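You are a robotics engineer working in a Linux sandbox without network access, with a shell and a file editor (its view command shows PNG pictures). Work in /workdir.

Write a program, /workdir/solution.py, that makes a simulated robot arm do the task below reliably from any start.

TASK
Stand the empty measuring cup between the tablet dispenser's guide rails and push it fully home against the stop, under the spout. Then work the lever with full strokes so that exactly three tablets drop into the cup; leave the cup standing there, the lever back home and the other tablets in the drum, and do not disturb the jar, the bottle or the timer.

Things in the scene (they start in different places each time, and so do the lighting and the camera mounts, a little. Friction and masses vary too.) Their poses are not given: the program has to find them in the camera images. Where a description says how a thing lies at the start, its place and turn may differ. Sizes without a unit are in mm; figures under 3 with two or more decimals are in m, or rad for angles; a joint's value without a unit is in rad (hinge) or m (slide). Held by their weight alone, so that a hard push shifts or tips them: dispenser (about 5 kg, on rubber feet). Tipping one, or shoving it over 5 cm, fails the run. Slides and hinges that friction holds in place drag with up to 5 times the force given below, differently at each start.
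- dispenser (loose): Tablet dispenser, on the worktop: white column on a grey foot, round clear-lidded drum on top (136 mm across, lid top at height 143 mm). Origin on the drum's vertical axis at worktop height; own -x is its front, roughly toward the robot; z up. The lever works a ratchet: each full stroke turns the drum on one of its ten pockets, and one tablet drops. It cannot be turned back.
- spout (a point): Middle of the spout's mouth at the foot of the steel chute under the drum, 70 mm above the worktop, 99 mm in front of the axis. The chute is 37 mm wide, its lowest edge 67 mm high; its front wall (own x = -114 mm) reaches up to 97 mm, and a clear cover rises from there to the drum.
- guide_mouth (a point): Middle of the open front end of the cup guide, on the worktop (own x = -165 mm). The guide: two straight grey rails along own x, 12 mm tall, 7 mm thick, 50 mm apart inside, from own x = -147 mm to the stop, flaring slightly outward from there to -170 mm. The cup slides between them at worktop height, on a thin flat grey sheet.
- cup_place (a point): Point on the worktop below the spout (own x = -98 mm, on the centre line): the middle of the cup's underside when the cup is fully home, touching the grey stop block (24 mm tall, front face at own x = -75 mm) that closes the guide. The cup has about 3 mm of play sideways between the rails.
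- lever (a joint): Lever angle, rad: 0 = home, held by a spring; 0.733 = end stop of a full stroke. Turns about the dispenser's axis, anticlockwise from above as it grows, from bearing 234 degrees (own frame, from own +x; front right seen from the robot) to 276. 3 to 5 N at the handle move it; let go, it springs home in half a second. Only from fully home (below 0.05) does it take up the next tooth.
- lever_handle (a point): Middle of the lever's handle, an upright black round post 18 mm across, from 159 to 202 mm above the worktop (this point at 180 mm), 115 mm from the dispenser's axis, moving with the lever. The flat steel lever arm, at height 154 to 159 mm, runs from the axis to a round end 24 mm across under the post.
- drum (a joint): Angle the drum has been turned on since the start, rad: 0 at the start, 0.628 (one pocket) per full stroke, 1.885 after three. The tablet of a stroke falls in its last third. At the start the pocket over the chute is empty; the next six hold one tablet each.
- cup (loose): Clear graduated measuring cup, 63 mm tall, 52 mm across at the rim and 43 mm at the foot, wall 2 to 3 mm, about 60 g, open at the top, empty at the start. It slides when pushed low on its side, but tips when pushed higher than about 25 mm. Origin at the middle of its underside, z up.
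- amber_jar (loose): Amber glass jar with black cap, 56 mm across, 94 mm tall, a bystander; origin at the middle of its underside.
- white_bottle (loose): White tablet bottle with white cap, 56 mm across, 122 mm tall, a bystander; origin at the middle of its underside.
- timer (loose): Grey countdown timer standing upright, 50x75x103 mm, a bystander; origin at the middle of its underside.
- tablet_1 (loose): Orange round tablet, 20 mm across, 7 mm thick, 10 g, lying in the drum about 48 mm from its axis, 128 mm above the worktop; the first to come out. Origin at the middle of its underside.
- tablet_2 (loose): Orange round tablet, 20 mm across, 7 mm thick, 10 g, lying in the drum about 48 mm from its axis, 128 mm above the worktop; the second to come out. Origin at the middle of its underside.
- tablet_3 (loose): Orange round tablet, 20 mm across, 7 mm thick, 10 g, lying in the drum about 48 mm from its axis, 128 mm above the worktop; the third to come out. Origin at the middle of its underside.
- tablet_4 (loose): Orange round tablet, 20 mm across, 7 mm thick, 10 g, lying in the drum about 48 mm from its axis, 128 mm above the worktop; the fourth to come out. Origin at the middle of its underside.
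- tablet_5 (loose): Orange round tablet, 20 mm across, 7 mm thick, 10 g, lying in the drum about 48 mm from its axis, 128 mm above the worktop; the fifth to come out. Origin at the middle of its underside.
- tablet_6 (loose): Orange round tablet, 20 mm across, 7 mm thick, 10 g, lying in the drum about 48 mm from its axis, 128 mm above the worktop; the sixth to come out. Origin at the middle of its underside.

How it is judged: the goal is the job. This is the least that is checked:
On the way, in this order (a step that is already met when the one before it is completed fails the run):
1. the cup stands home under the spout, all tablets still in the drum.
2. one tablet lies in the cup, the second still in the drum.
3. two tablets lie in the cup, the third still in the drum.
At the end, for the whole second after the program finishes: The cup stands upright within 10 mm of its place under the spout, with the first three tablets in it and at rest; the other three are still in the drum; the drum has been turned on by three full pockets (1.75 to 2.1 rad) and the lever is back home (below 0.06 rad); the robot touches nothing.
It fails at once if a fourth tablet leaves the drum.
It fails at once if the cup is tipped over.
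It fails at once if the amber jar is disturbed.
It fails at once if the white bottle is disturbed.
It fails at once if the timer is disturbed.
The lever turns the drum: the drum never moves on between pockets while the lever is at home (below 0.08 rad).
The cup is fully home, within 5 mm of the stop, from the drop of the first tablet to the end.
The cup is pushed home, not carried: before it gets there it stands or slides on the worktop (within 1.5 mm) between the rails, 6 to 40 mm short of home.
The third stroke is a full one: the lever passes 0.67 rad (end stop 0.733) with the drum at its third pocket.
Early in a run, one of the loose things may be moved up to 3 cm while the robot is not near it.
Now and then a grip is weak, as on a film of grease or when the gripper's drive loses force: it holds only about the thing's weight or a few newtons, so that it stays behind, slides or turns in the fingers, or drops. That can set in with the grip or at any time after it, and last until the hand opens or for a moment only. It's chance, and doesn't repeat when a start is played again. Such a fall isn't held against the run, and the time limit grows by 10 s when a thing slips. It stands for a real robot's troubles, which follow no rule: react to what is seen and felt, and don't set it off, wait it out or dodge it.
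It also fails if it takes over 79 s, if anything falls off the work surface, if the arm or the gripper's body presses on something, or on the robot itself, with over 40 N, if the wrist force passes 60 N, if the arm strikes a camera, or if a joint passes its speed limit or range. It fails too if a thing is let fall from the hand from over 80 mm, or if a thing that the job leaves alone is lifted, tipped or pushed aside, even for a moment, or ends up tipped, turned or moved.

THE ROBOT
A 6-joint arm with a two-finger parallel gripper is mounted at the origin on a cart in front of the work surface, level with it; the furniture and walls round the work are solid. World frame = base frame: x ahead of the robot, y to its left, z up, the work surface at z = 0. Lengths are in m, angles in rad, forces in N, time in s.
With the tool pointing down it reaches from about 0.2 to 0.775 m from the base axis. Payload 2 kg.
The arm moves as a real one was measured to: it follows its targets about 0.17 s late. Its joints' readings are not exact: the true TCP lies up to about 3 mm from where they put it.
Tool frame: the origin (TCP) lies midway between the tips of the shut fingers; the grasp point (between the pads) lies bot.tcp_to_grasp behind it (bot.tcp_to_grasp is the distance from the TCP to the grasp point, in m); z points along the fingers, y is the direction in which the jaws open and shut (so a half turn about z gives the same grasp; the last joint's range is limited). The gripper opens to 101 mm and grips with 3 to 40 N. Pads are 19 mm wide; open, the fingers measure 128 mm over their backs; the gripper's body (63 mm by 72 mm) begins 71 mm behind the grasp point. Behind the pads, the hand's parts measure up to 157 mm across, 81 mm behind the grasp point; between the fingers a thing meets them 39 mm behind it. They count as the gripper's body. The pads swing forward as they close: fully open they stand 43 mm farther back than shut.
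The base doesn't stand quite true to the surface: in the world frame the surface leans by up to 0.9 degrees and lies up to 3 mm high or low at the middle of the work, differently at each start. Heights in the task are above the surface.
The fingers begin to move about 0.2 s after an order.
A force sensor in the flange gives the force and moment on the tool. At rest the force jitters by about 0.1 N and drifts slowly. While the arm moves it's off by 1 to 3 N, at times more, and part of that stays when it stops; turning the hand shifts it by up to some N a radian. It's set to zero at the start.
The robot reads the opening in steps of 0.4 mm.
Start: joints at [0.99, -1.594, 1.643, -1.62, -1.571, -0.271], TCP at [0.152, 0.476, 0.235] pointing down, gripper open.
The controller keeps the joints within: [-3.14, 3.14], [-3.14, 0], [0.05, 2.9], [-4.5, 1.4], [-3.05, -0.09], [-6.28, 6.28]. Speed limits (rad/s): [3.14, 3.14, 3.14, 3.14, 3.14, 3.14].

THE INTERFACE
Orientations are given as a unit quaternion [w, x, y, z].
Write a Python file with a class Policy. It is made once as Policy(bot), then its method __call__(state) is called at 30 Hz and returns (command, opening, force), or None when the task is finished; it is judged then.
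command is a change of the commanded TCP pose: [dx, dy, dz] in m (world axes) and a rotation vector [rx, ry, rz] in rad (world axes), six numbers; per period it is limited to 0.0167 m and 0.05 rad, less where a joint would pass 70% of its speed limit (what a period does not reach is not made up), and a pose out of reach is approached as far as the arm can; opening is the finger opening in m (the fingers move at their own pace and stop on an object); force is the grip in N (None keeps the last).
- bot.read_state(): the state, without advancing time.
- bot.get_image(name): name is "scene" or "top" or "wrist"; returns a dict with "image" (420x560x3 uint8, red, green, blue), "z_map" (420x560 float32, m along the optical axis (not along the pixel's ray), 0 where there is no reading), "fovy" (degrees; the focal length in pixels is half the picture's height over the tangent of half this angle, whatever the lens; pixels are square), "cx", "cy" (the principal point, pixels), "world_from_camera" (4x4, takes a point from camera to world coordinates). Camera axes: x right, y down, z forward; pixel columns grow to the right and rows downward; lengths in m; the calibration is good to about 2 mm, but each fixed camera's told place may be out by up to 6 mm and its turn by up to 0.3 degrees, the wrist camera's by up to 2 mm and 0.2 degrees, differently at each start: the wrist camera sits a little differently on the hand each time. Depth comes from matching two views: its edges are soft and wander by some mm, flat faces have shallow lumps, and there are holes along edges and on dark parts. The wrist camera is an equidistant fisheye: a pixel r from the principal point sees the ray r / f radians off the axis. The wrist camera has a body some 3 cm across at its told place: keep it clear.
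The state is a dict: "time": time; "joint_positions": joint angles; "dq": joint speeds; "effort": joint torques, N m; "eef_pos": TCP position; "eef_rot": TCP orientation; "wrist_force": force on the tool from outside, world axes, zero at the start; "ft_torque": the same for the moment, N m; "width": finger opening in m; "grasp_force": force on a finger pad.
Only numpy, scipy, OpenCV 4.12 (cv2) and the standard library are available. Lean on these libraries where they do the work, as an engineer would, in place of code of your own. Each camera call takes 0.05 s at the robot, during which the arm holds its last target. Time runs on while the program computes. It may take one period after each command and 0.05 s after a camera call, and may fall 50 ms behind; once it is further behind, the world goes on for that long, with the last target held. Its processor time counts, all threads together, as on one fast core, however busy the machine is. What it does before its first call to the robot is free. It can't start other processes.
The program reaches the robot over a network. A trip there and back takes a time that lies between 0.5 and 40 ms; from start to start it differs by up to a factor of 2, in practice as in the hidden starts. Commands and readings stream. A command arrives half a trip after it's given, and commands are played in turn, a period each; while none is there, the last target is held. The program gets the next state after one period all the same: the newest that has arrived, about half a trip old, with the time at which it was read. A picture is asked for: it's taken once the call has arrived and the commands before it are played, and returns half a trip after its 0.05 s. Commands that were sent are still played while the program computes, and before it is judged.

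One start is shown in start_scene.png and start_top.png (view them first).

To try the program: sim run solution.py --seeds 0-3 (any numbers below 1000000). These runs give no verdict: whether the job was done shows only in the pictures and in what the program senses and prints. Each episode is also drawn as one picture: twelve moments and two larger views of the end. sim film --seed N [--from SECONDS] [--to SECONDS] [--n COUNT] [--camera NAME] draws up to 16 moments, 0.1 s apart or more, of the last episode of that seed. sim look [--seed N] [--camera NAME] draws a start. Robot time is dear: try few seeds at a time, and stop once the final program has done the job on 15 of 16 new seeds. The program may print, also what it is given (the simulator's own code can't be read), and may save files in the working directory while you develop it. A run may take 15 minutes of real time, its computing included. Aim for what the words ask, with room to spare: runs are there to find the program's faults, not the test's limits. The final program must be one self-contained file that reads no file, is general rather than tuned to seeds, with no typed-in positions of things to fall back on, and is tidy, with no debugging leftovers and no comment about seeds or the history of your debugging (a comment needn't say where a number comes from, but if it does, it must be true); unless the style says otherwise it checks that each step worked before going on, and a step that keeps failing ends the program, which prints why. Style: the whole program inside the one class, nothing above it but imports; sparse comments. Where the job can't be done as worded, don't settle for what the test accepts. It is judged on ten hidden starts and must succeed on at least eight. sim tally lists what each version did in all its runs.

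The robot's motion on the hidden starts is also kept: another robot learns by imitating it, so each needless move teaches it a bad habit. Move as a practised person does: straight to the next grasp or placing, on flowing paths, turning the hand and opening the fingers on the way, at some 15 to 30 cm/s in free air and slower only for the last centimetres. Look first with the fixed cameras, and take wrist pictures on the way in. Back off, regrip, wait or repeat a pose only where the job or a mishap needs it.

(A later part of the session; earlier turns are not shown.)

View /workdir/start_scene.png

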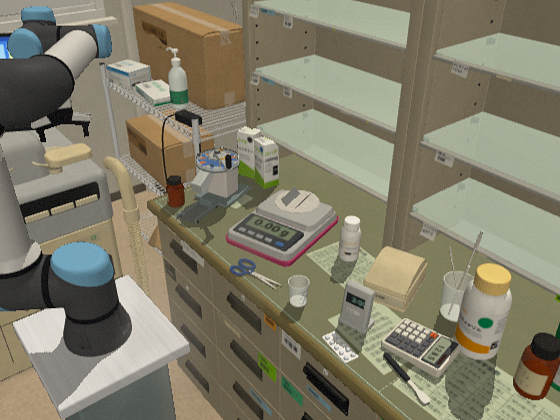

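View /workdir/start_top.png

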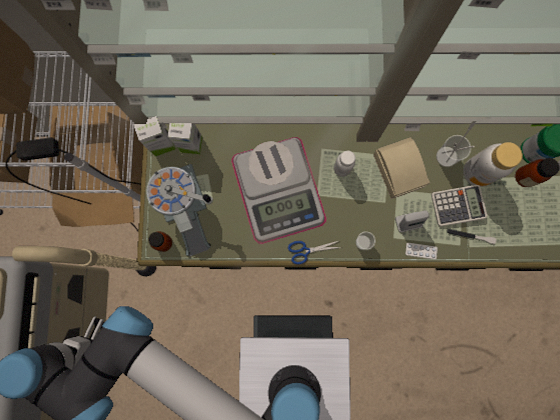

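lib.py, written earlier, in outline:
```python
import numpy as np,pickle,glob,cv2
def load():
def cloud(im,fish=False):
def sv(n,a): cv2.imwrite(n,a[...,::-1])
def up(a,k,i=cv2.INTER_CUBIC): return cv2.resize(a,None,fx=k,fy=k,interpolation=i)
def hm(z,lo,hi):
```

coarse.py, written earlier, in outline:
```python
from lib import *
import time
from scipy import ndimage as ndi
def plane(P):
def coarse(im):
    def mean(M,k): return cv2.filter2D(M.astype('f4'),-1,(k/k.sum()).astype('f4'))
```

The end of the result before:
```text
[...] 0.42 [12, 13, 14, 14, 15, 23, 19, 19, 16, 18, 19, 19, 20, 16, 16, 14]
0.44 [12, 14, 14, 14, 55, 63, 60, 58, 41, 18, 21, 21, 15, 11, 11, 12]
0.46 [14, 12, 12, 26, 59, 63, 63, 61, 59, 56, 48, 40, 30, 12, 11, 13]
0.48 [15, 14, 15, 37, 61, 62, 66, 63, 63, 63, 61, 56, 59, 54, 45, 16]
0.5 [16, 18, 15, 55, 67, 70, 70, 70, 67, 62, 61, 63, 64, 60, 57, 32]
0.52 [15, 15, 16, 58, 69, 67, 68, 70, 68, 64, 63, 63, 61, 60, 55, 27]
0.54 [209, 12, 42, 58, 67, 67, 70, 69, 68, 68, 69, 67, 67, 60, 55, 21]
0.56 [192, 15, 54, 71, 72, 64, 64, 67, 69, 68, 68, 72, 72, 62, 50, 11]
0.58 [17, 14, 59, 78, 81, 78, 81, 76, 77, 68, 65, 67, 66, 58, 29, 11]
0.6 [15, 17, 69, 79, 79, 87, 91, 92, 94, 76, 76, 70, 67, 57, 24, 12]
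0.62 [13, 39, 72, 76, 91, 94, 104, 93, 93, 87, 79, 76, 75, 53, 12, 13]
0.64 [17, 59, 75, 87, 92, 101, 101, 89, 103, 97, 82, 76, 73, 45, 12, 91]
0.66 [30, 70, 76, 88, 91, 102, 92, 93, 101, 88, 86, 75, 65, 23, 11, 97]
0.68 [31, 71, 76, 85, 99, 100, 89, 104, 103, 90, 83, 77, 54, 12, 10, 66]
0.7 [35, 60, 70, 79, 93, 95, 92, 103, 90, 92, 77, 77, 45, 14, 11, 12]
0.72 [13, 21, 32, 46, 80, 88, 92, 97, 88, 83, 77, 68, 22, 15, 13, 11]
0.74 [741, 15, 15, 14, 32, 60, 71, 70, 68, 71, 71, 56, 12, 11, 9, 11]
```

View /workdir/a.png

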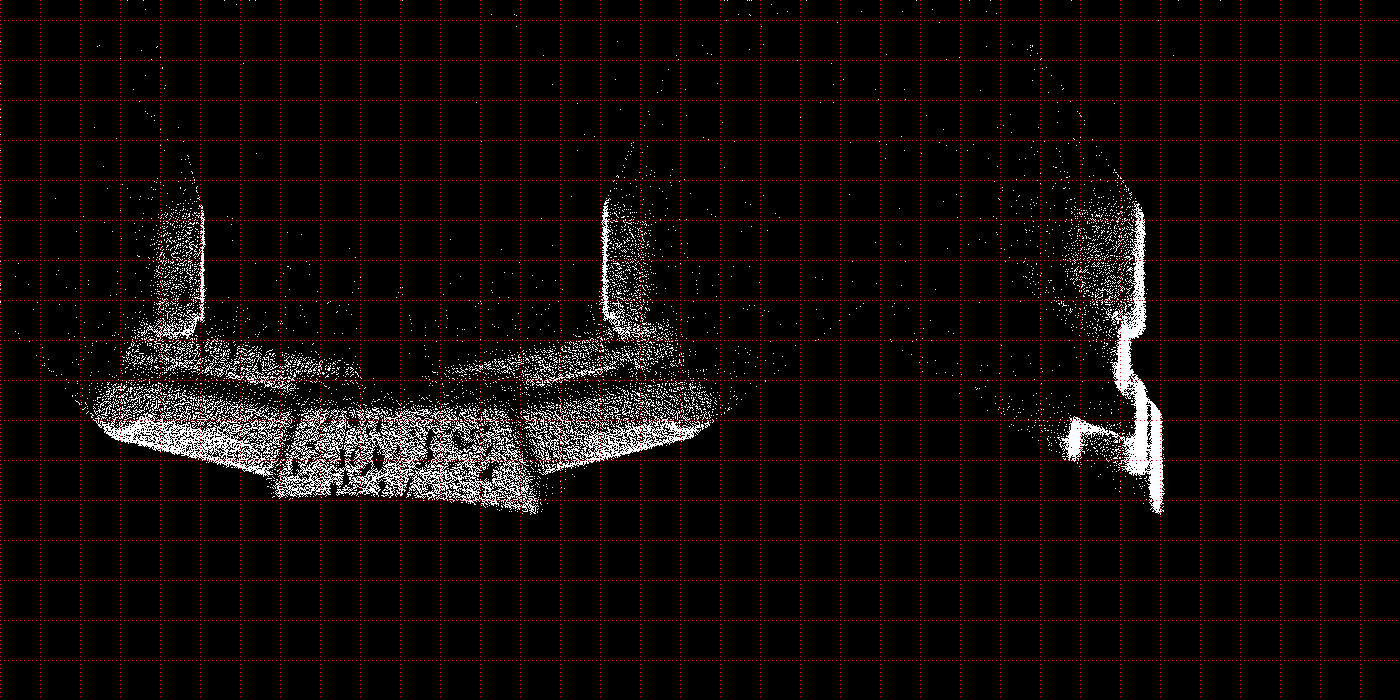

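```bash
cd /workdir; cat > explore.py <<'E'
import numpy as np, pickle
from scipy.spatial.transform import Rotation as R
def rot(yaw,tilt): return R.from_euler('ZYX',[yaw,-tilt,np.pi])
class Policy:
    def __init__(s,bot):
        s.bot=bot; s.g=None; s.log=[]; s.ims=[]; s.w=.1
    def __call__(s,st):
        s.st=st
        if s.g is None:
            x=R.from_quat(st['eef_rot'],scalar_first=True).as_matrix()[:,0]
            s.q=np.r_[st['eef_pos'],np.arctan2(x[1],x[0]),0]; s.g=s.run()
        old=s.q.copy()
        try: next(s.g)
        except StopIteration:
            pickle.dump((s.log,s.ims),open('/workdir/d/explore.pkl','wb')); return None
        s.log.append((st,s.q.copy(),s.w))
        return np.r_[s.q[:3]-old[:3],(rot(*s.q[3:])*rot(*old[3:]).inv()).as_rotvec()],s.w,15
    def go(s,q,T,snap=()):
        a=s.q.copy(); n=int(T*30)
        for i in range(1,n+1):
            u=i/n; s.q=a+(np.array(q)-a)*(10*u**3-15*u**4+6*u**5)
            if i in snap: s.snap()
            yield
    def snap(s,n='wrist'):
        s.ims.append((s.st,s.bot.get_image(n)))
    def hold(s,T): yield from s.go(s.q,T)
    def run(s):
        D=np.array([.574,.326]); ya=np.radians(22.5); e=np.array([np.cos(ya),np.sin(ya)]); c=np.array([.506,-.218]); t=.52
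        s.w=.075
        yield from s.go([*(c-[.05,-.02]),.14,-.4,t],3.5,(30,90))
        yield from s.hold(.5); s.snap()
        yield from s.go([*(c-[.025,-.01]),.08,-.4,t],1,(12,))
        yield from s.hold(.5); s.snap()
        yield from s.go([*(c-[.025,-.01]),.15,-.4,t],1)
        s.w=.05
        yield from s.go([*(D-.16*e),.11,ya,t],2.5,(55,))
        yield from s.hold(.5); s.snap()
        yield from s.go([*(D-.16*e),.05,ya,t],1)
        yield from s.hold(.5); s.snap()
        s.w=0
        yield from s.go([*(D-.2*e),.2,ya,.7],1.5)
        yield from s.go([.51,.215,.19,0.1,.7],1.5)
        yield from s.hold(.5); s.snap(); s.snap('top'); s.snap('scene')
E
sim run explore.py --seeds 0; python3 -c "
from lib import *
log,ims=pickle.load(open('d/explore.pkl','rb'))
t=[im['image'] for st,im in ims]; t+= [t[0]*0]*(12-len(t))
sv('a.png',np.vstack([np.hstack(t[i:i+3]) for i in range(0,12,3)]))
t=[hm(cloud(im,True)[...,2],-.02,.16) for st,im in ims]; t+= [t[0]*0]*(12-len(t))
sv('b.png',np.vstack([np.hstack(t[i:i+3]) for i in range(0,9,3)]))
np.set_printoptions(precision=4,suppress=True,linewidth=200)
for st,q,w in log[::6]: print(round(st['time'],3),st['eef_pos']-q[:3],st['wrist_force'].round(1),round(st['width'],4))
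"; ls pics
```

View /workdir/a.png

View /workdir/b.png

```text
seed 0: ran (16.66 s)
  peaks (forces smoothed over 0.04 s; joint_speed as a share of its limit): {'wrist_N': 1.28, 'joint_speed': 0.48}
seed 0 drawn, picture: /workdir/pics/film_17_0.png
1 run
0.0 [-0.  0.  0.] [0. 0. 0.] 0.1007
0.192 [-0.0008  0.0017  0.0002] [-0.1  0.2  0.1] 0.1007
0.392 [-0.0038  0.0085  0.0012] [-0.8  0.1  0.5] 0.0876
0.592 [-0.0088  0.0196  0.0027] [-1.   1.4 -1.4] 0.0748
0.792 [-0.0146  0.0329  0.0047] [-0.2  1.6 -0.4] 0.0748
1.075 [-0.0138  0.0315  0.0048] [ 1.6 -0.6  0.4] 0.0748
1.275 [-0.0248  0.0562  0.0083] [1.4 0.3 1.2] 0.0748
1.475 [-0.0298  0.0687  0.0104] [ 3.3 -0.3  1.3] 0.0748
1.675 [-0.0327  0.0758  0.0115] [ 4.4 -2.8  1.8] 0.0748
1.875 [-0.0339  0.0793  0.0117] [ 6.9 -3.7  2.2] 0.0748
2.075 [-0.0333  0.0789  0.0112] [ 7.  -5.3  2.7] 0.0748
2.275 [-0.0309  0.0741  0.0103] [ 8.6 -6.1  4.3] 0.0748
2.475 [-0.0273  0.0651  0.0092] [ 7.3 -8.4  3.5] 0.0748
2.675 [-0.0227  0.0531  0.0077] [ 8.6 -9.7  3.9] 0.0748
2.875 [-0.0173  0.0396  0.0057] [  8.7 -12.    4.5] 0.0748
3.15 [-0.0072  0.0163  0.0023] [  8.2 -13.2   4.3] 0.0748
3.35 [-0.0053  0.0119  0.0017] [  7.1 -13.9   5.6] 0.0748
3.55 [-0.0019  0.0042  0.0005] [  7.4 -13.1   4.7] 0.0748
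3.75 [-0.0003  0.0006  0.0001] [  7.4 -12.9   4.3] 0.0748
3.95 [-0.      0.0001  0.    ] [  7.2 -13.1   5.1] 0.0748
4.15 [-0.  0.  0.] [  6.9 -12.7   5.3] 0.0748
4.433 [-0.002   0.0009  0.005 ] [  7.  -12.6   5.3] 0.0748
4.708 [-0.0052  0.0021  0.0128] [  7.5 -13.8   6.2] 0.0748
4.908 [-0.0091  0.0035  0.0222] [  7.9 -13.5   5.9] 0.0748
5.108 [-0.0066  0.0025  0.0161] [  6.2 -13.6   4.8] 0.0748
5.308 [-0.0019  0.0007  0.0043] [  8.3 -13.7   4.2] 0.0748
5.508 [-0.0002  0.0001  0.0005] [  7.4 -13.7   5.6] 0.0748
5.708 [-0.  0.  0.] [  7.5 -13.7   5.6] 0.0748
5.992 [-0.      0.     -0.0013] [  7.5 -13.2   5.3] 0.0748
6.192 [-0.0001  0.     -0.0129] [  7.7 -13.9   4.8] 0.0748
6.392 [-0.     -0.     -0.0253] [  7.6 -14.    4.5] 0.0748
6.592 [ 0.0002 -0.0002 -0.0247] [  7.2 -13.7   4.5] 0.0748
6.792 [ 0.0002 -0.0002 -0.0114] [  7.  -13.7   5.1] 0.0748
6.992 [ 0.0002 -0.0007 -0.0017] [  7.5 -13.3   5.2] 0.0748
7.192 [ 0.001  -0.0081  0.0005] [  7.9 -13.3   5.1] 0.0669
7.392 [ 0.0027 -0.0233  0.0019] [  7.6 -13.7   6.5] 0.0501
7.592 [ 0.0049 -0.0417  0.0035] [  7.9 -13.4   4.9] 0.0501
7.792 [ 0.0072 -0.0588  0.0051] [  8.  -12.2   5.8] 0.0501
7.992 [ 0.009  -0.0712  0.0062] [  6. -13.   5.] 0.0501
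8.192 [ 0.0101 -0.0768  0.0066] [ 7.6 -9.5  5.9] 0.0501
8.392 [ 0.01   -0.0749  0.0064] [ 7.6 -9.7  6.7] 0.0501
8.592 [ 0.0088 -0.0656  0.0056] [ 7.5 -8.2  4.1] 0.0501
8.867 [ 0.0048 -0.0376  0.0032] [ 6.3 -6.9  4.2] 0.0501
9.067 [ 0.0039 -0.0305  0.0027] [ 6.  -7.7  6. ] 0.0501
9.267 [ 0.0018 -0.0144  0.0012] [ 7.3 -5.6  6. ] 0.0501
9.467 [ 0.0004 -0.0032  0.0003] [ 6.8 -6.5  5.3] 0.0501
9.667 [ 0.     -0.0004  0.    ] [ 6.  -6.8  5.6] 0.0501
9.867 [ 0. -0. -0.] [ 6.4 -6.8  5.3] 0.0501
10.15 [-0.      0.      0.0011] [ 6.5 -6.8  5.6] 0.0501
10.35 [0.0001 0.     0.011 ] [ 6.4 -6.9  6. ] 0.0501
10.55 [0.0002 0.0001 0.0217] [ 6.7 -5.6  6.7] 0.0501
10.75 [0.0002 0.0001 0.021 ] [ 5.9 -6.4  6.4] 0.0501
10.95 [0.0001 0.     0.0097] [ 7.3 -5.9  4.8] 0.0501
11.15 [-0.     -0.      0.0015] [ 5.8 -5.8  4.9] 0.0501
11.35 [-0.     -0.      0.0001] [ 5.6 -5.7  5.1] 0.0501
11.55 [ 0.  0. -0.] [ 6.  -5.4  5.2] 0.0501
11.825 [ 0.001   0.0004 -0.0043] [ 6.  -5.6  5.3] 0.0501
12.025 [ 0.0043  0.0018 -0.0176] [ 6.7 -6.5  4. ] 0.0291
12.225 [ 0.0079  0.0033 -0.0321] [ 6.6 -5.4  5.5] 0.0036
12.425 [ 0.01    0.0041 -0.0396] [ 6.2 -4.8  5.1] -0.0
12.625 [ 0.0095  0.0038 -0.0365] [ 5.5 -5.4  5.8] -0.0
12.825 [ 0.0065  0.0026 -0.0243] [ 5.9 -6.3  6.7] -0.0
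13.025 [ 0.0025  0.001  -0.0092] [ 5.8 -7.   7. ] -0.0
13.225 [-0.0003  0.0004 -0.0012] [ 5.4 -6.5  6.9] -0.0
13.425 [-0.0081  0.0024  0.0006] [ 4.6 -5.5  7.1] -0.0
13.625 [-0.0203  0.0058  0.0018] [ 4.8 -6.7  6.2] -0.0
13.825 [-0.0298  0.0085  0.0027] [ 4.1 -6.6  6.6] -0.0
14.025 [-0.0319  0.0091  0.0029] [ 4.5 -7.4  7. ] -0.0
14.225 [-0.0254  0.0072  0.0023] [ 6.1 -6.5  7.2] -0.0
14.425 [-0.0135  0.0038  0.0012] [ 5.9 -8.3  6.6] -0.0
14.625 [-0.0033  0.0009  0.0002] [ 6.4 -8.9  6.6] -0.0
14.825 [-0.0004  0.0001  0.    ] [ 6.3 -8.1  7. ] -0.0
15.025 [-0.  0. -0.] [ 6.3 -8.4  7. ] -0.0
film_17_0.png
```

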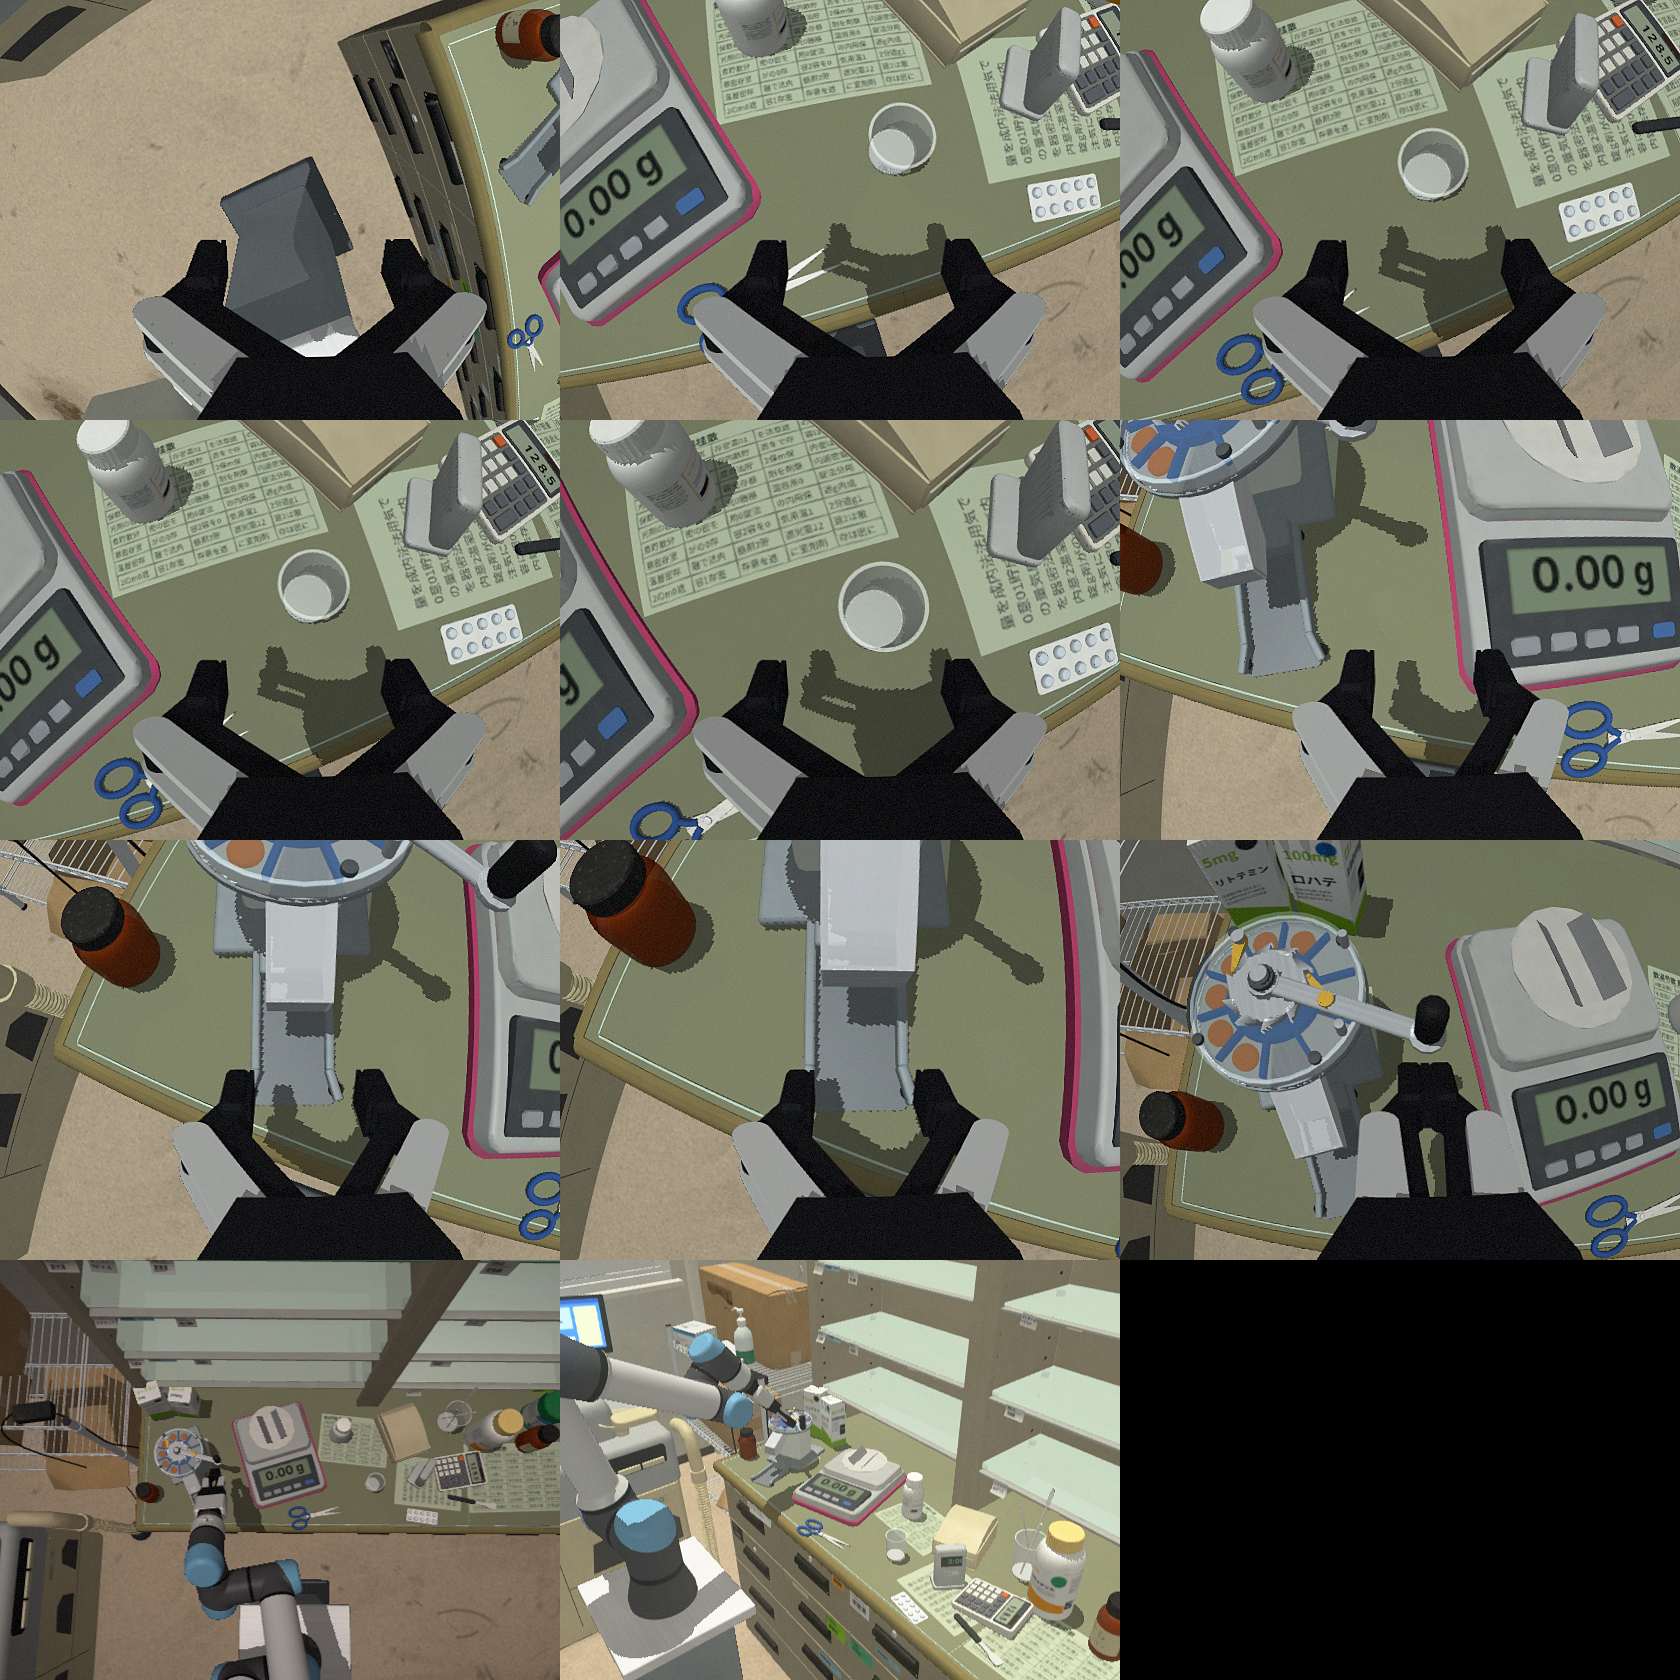

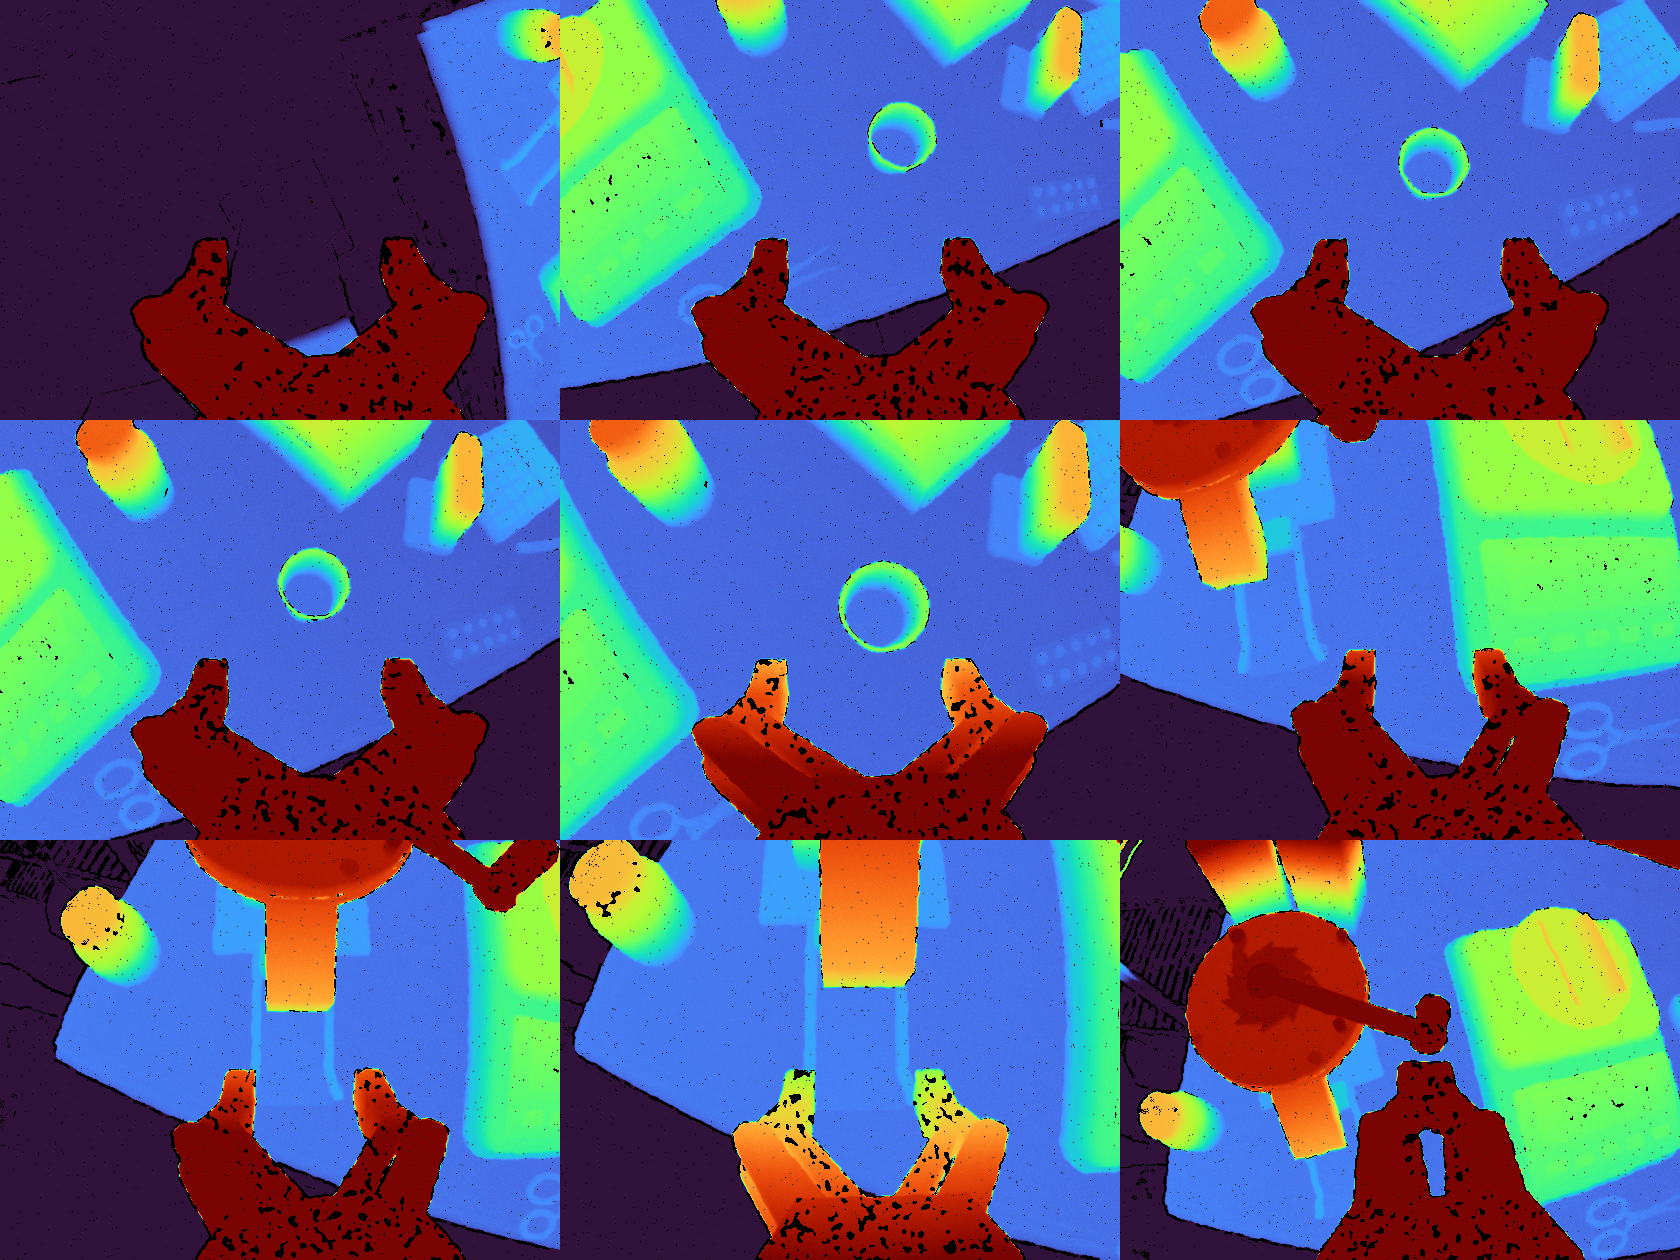

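```bash
cd /workdir; cat > t1.py <<'E'
from lib import *
from scipy.optimize import least_squares
from scipy.spatial.transform import Rotation as R
from coarse import plane
np.set_printoptions(precision=4,suppress=True,linewidth=200)
log,ims=pickle.load(open('d/explore.pkl','rb'))
def pts(i):
    W=cloud(ims[i][1],True).reshape(-1,3); W=W[np.isfinite(W[:,0])]; return W
for i in range(1,5):
    W=pts(i); c=np.array([.506,-.218]); N=W[np.hypot(*(W[:,:2]-c).T)<.12]; pl=plane(N); N[:,2]-=N[:,:2]@pl[:2]+pl[2]
    Q=N[(np.hypot(*(N[:,:2]-c).T)<.04)&(N[:,2]>.05)&(N[:,2]<.07)]
    r=least_squares(lambda p:np.hypot(*(Q[:,:2]-p[:2]).T)-p[2],[*c,.025],loss='soft_l1',f_scale=.001)
    print(i,pl,pl@[*c,1],r.x,len(Q),np.percentile(Q[:,2],[50,90,99]))
D=np.array([.574,.326]); ya=np.radians(22.5); Rz=R.from_euler('z',ya).as_matrix()
out=[]
for i in (5,6,7,8):
    W=pts(i); N=W[np.hypot(*(W[:,:2]-D).T)<.25]; pl=plane(N); print(i,pl,pl@[.44,.27,1]); N[:,2]-=N[:,:2]@pl[:2]+pl[2]
    L=(N-[*D,0])@Rz
    out.append(ortho(L,-.2,.1,-.14,.1,.0005))
sv('a.png',np.hstack(out))
im=np.zeros((900,1500,3),'u1')
for i,col in ((5,(255,80,80)),(6,(80,255,80)),(7,(80,80,255)),(8,(255,255,255))):
    W=pts(i); N=W[np.hypot(*(W[:,:2]-D).T)<.25]; pl=plane(N); N[:,2]-=N[:,:2]@pl[:2]+pl[2]; L=(N-[*D,0])@Rz
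    A=L[(abs(L[:,1])<.012)&(L[:,0]>-.2)&(L[:,0]<.02)&(L[:,2]>-.01)&(L[:,2]<.2)]
    im[(850-A[:,2]*4000).astype(int),(A[:,0]*4000+800).astype(int)]=col
    A=L[(abs(L[:,1])<.06)&(L[:,0]>-.145)&(L[:,0]<-.1)&(L[:,2]>-.01)&(L[:,2]<.2)]
    im[(850-A[:,2]*4000).astype(int),(A[:,1]*4000+1200).astype(int)]=col
im[10::40,::4]=(255,0,0); im[::4,::40]=(255,0,0)
sv('b.png',im)
E
python3 t1.py
```

View /workdir/a.png

View /workdir/b.png

```text
1 [-0.0036  0.0098  0.005 ] 0.001050099791948738 [ 0.499  -0.2144  0.0242] 1041 [0.0583 0.0621 0.0633]
2 [-0.0028  0.01    0.005 ] 0.0014136373777676532 [ 0.5022 -0.2317  0.0241] 971 [0.0587 0.0621 0.0633]
3 [-0.0032  0.0101  0.0051] 0.0013106006351481072 [ 0.5021 -0.2318  0.0241] 1061 [0.059  0.0623 0.0636]
4 [-0.003   0.0096  0.0052] 0.0016231406967130739 [ 0.5023 -0.2315  0.024 ] 1781 [0.0601 0.0628 0.0637]
5 [-0.0056  0.0085  0.0059] 0.0057056138652536335
6 [-0.0054  0.0069  0.0064] 0.005925143947404401
7 [-0.0057  0.007   0.0066] 0.005936343583038077
8 [-0.0049  0.0071  0.0068] 0.006512213638675387
```

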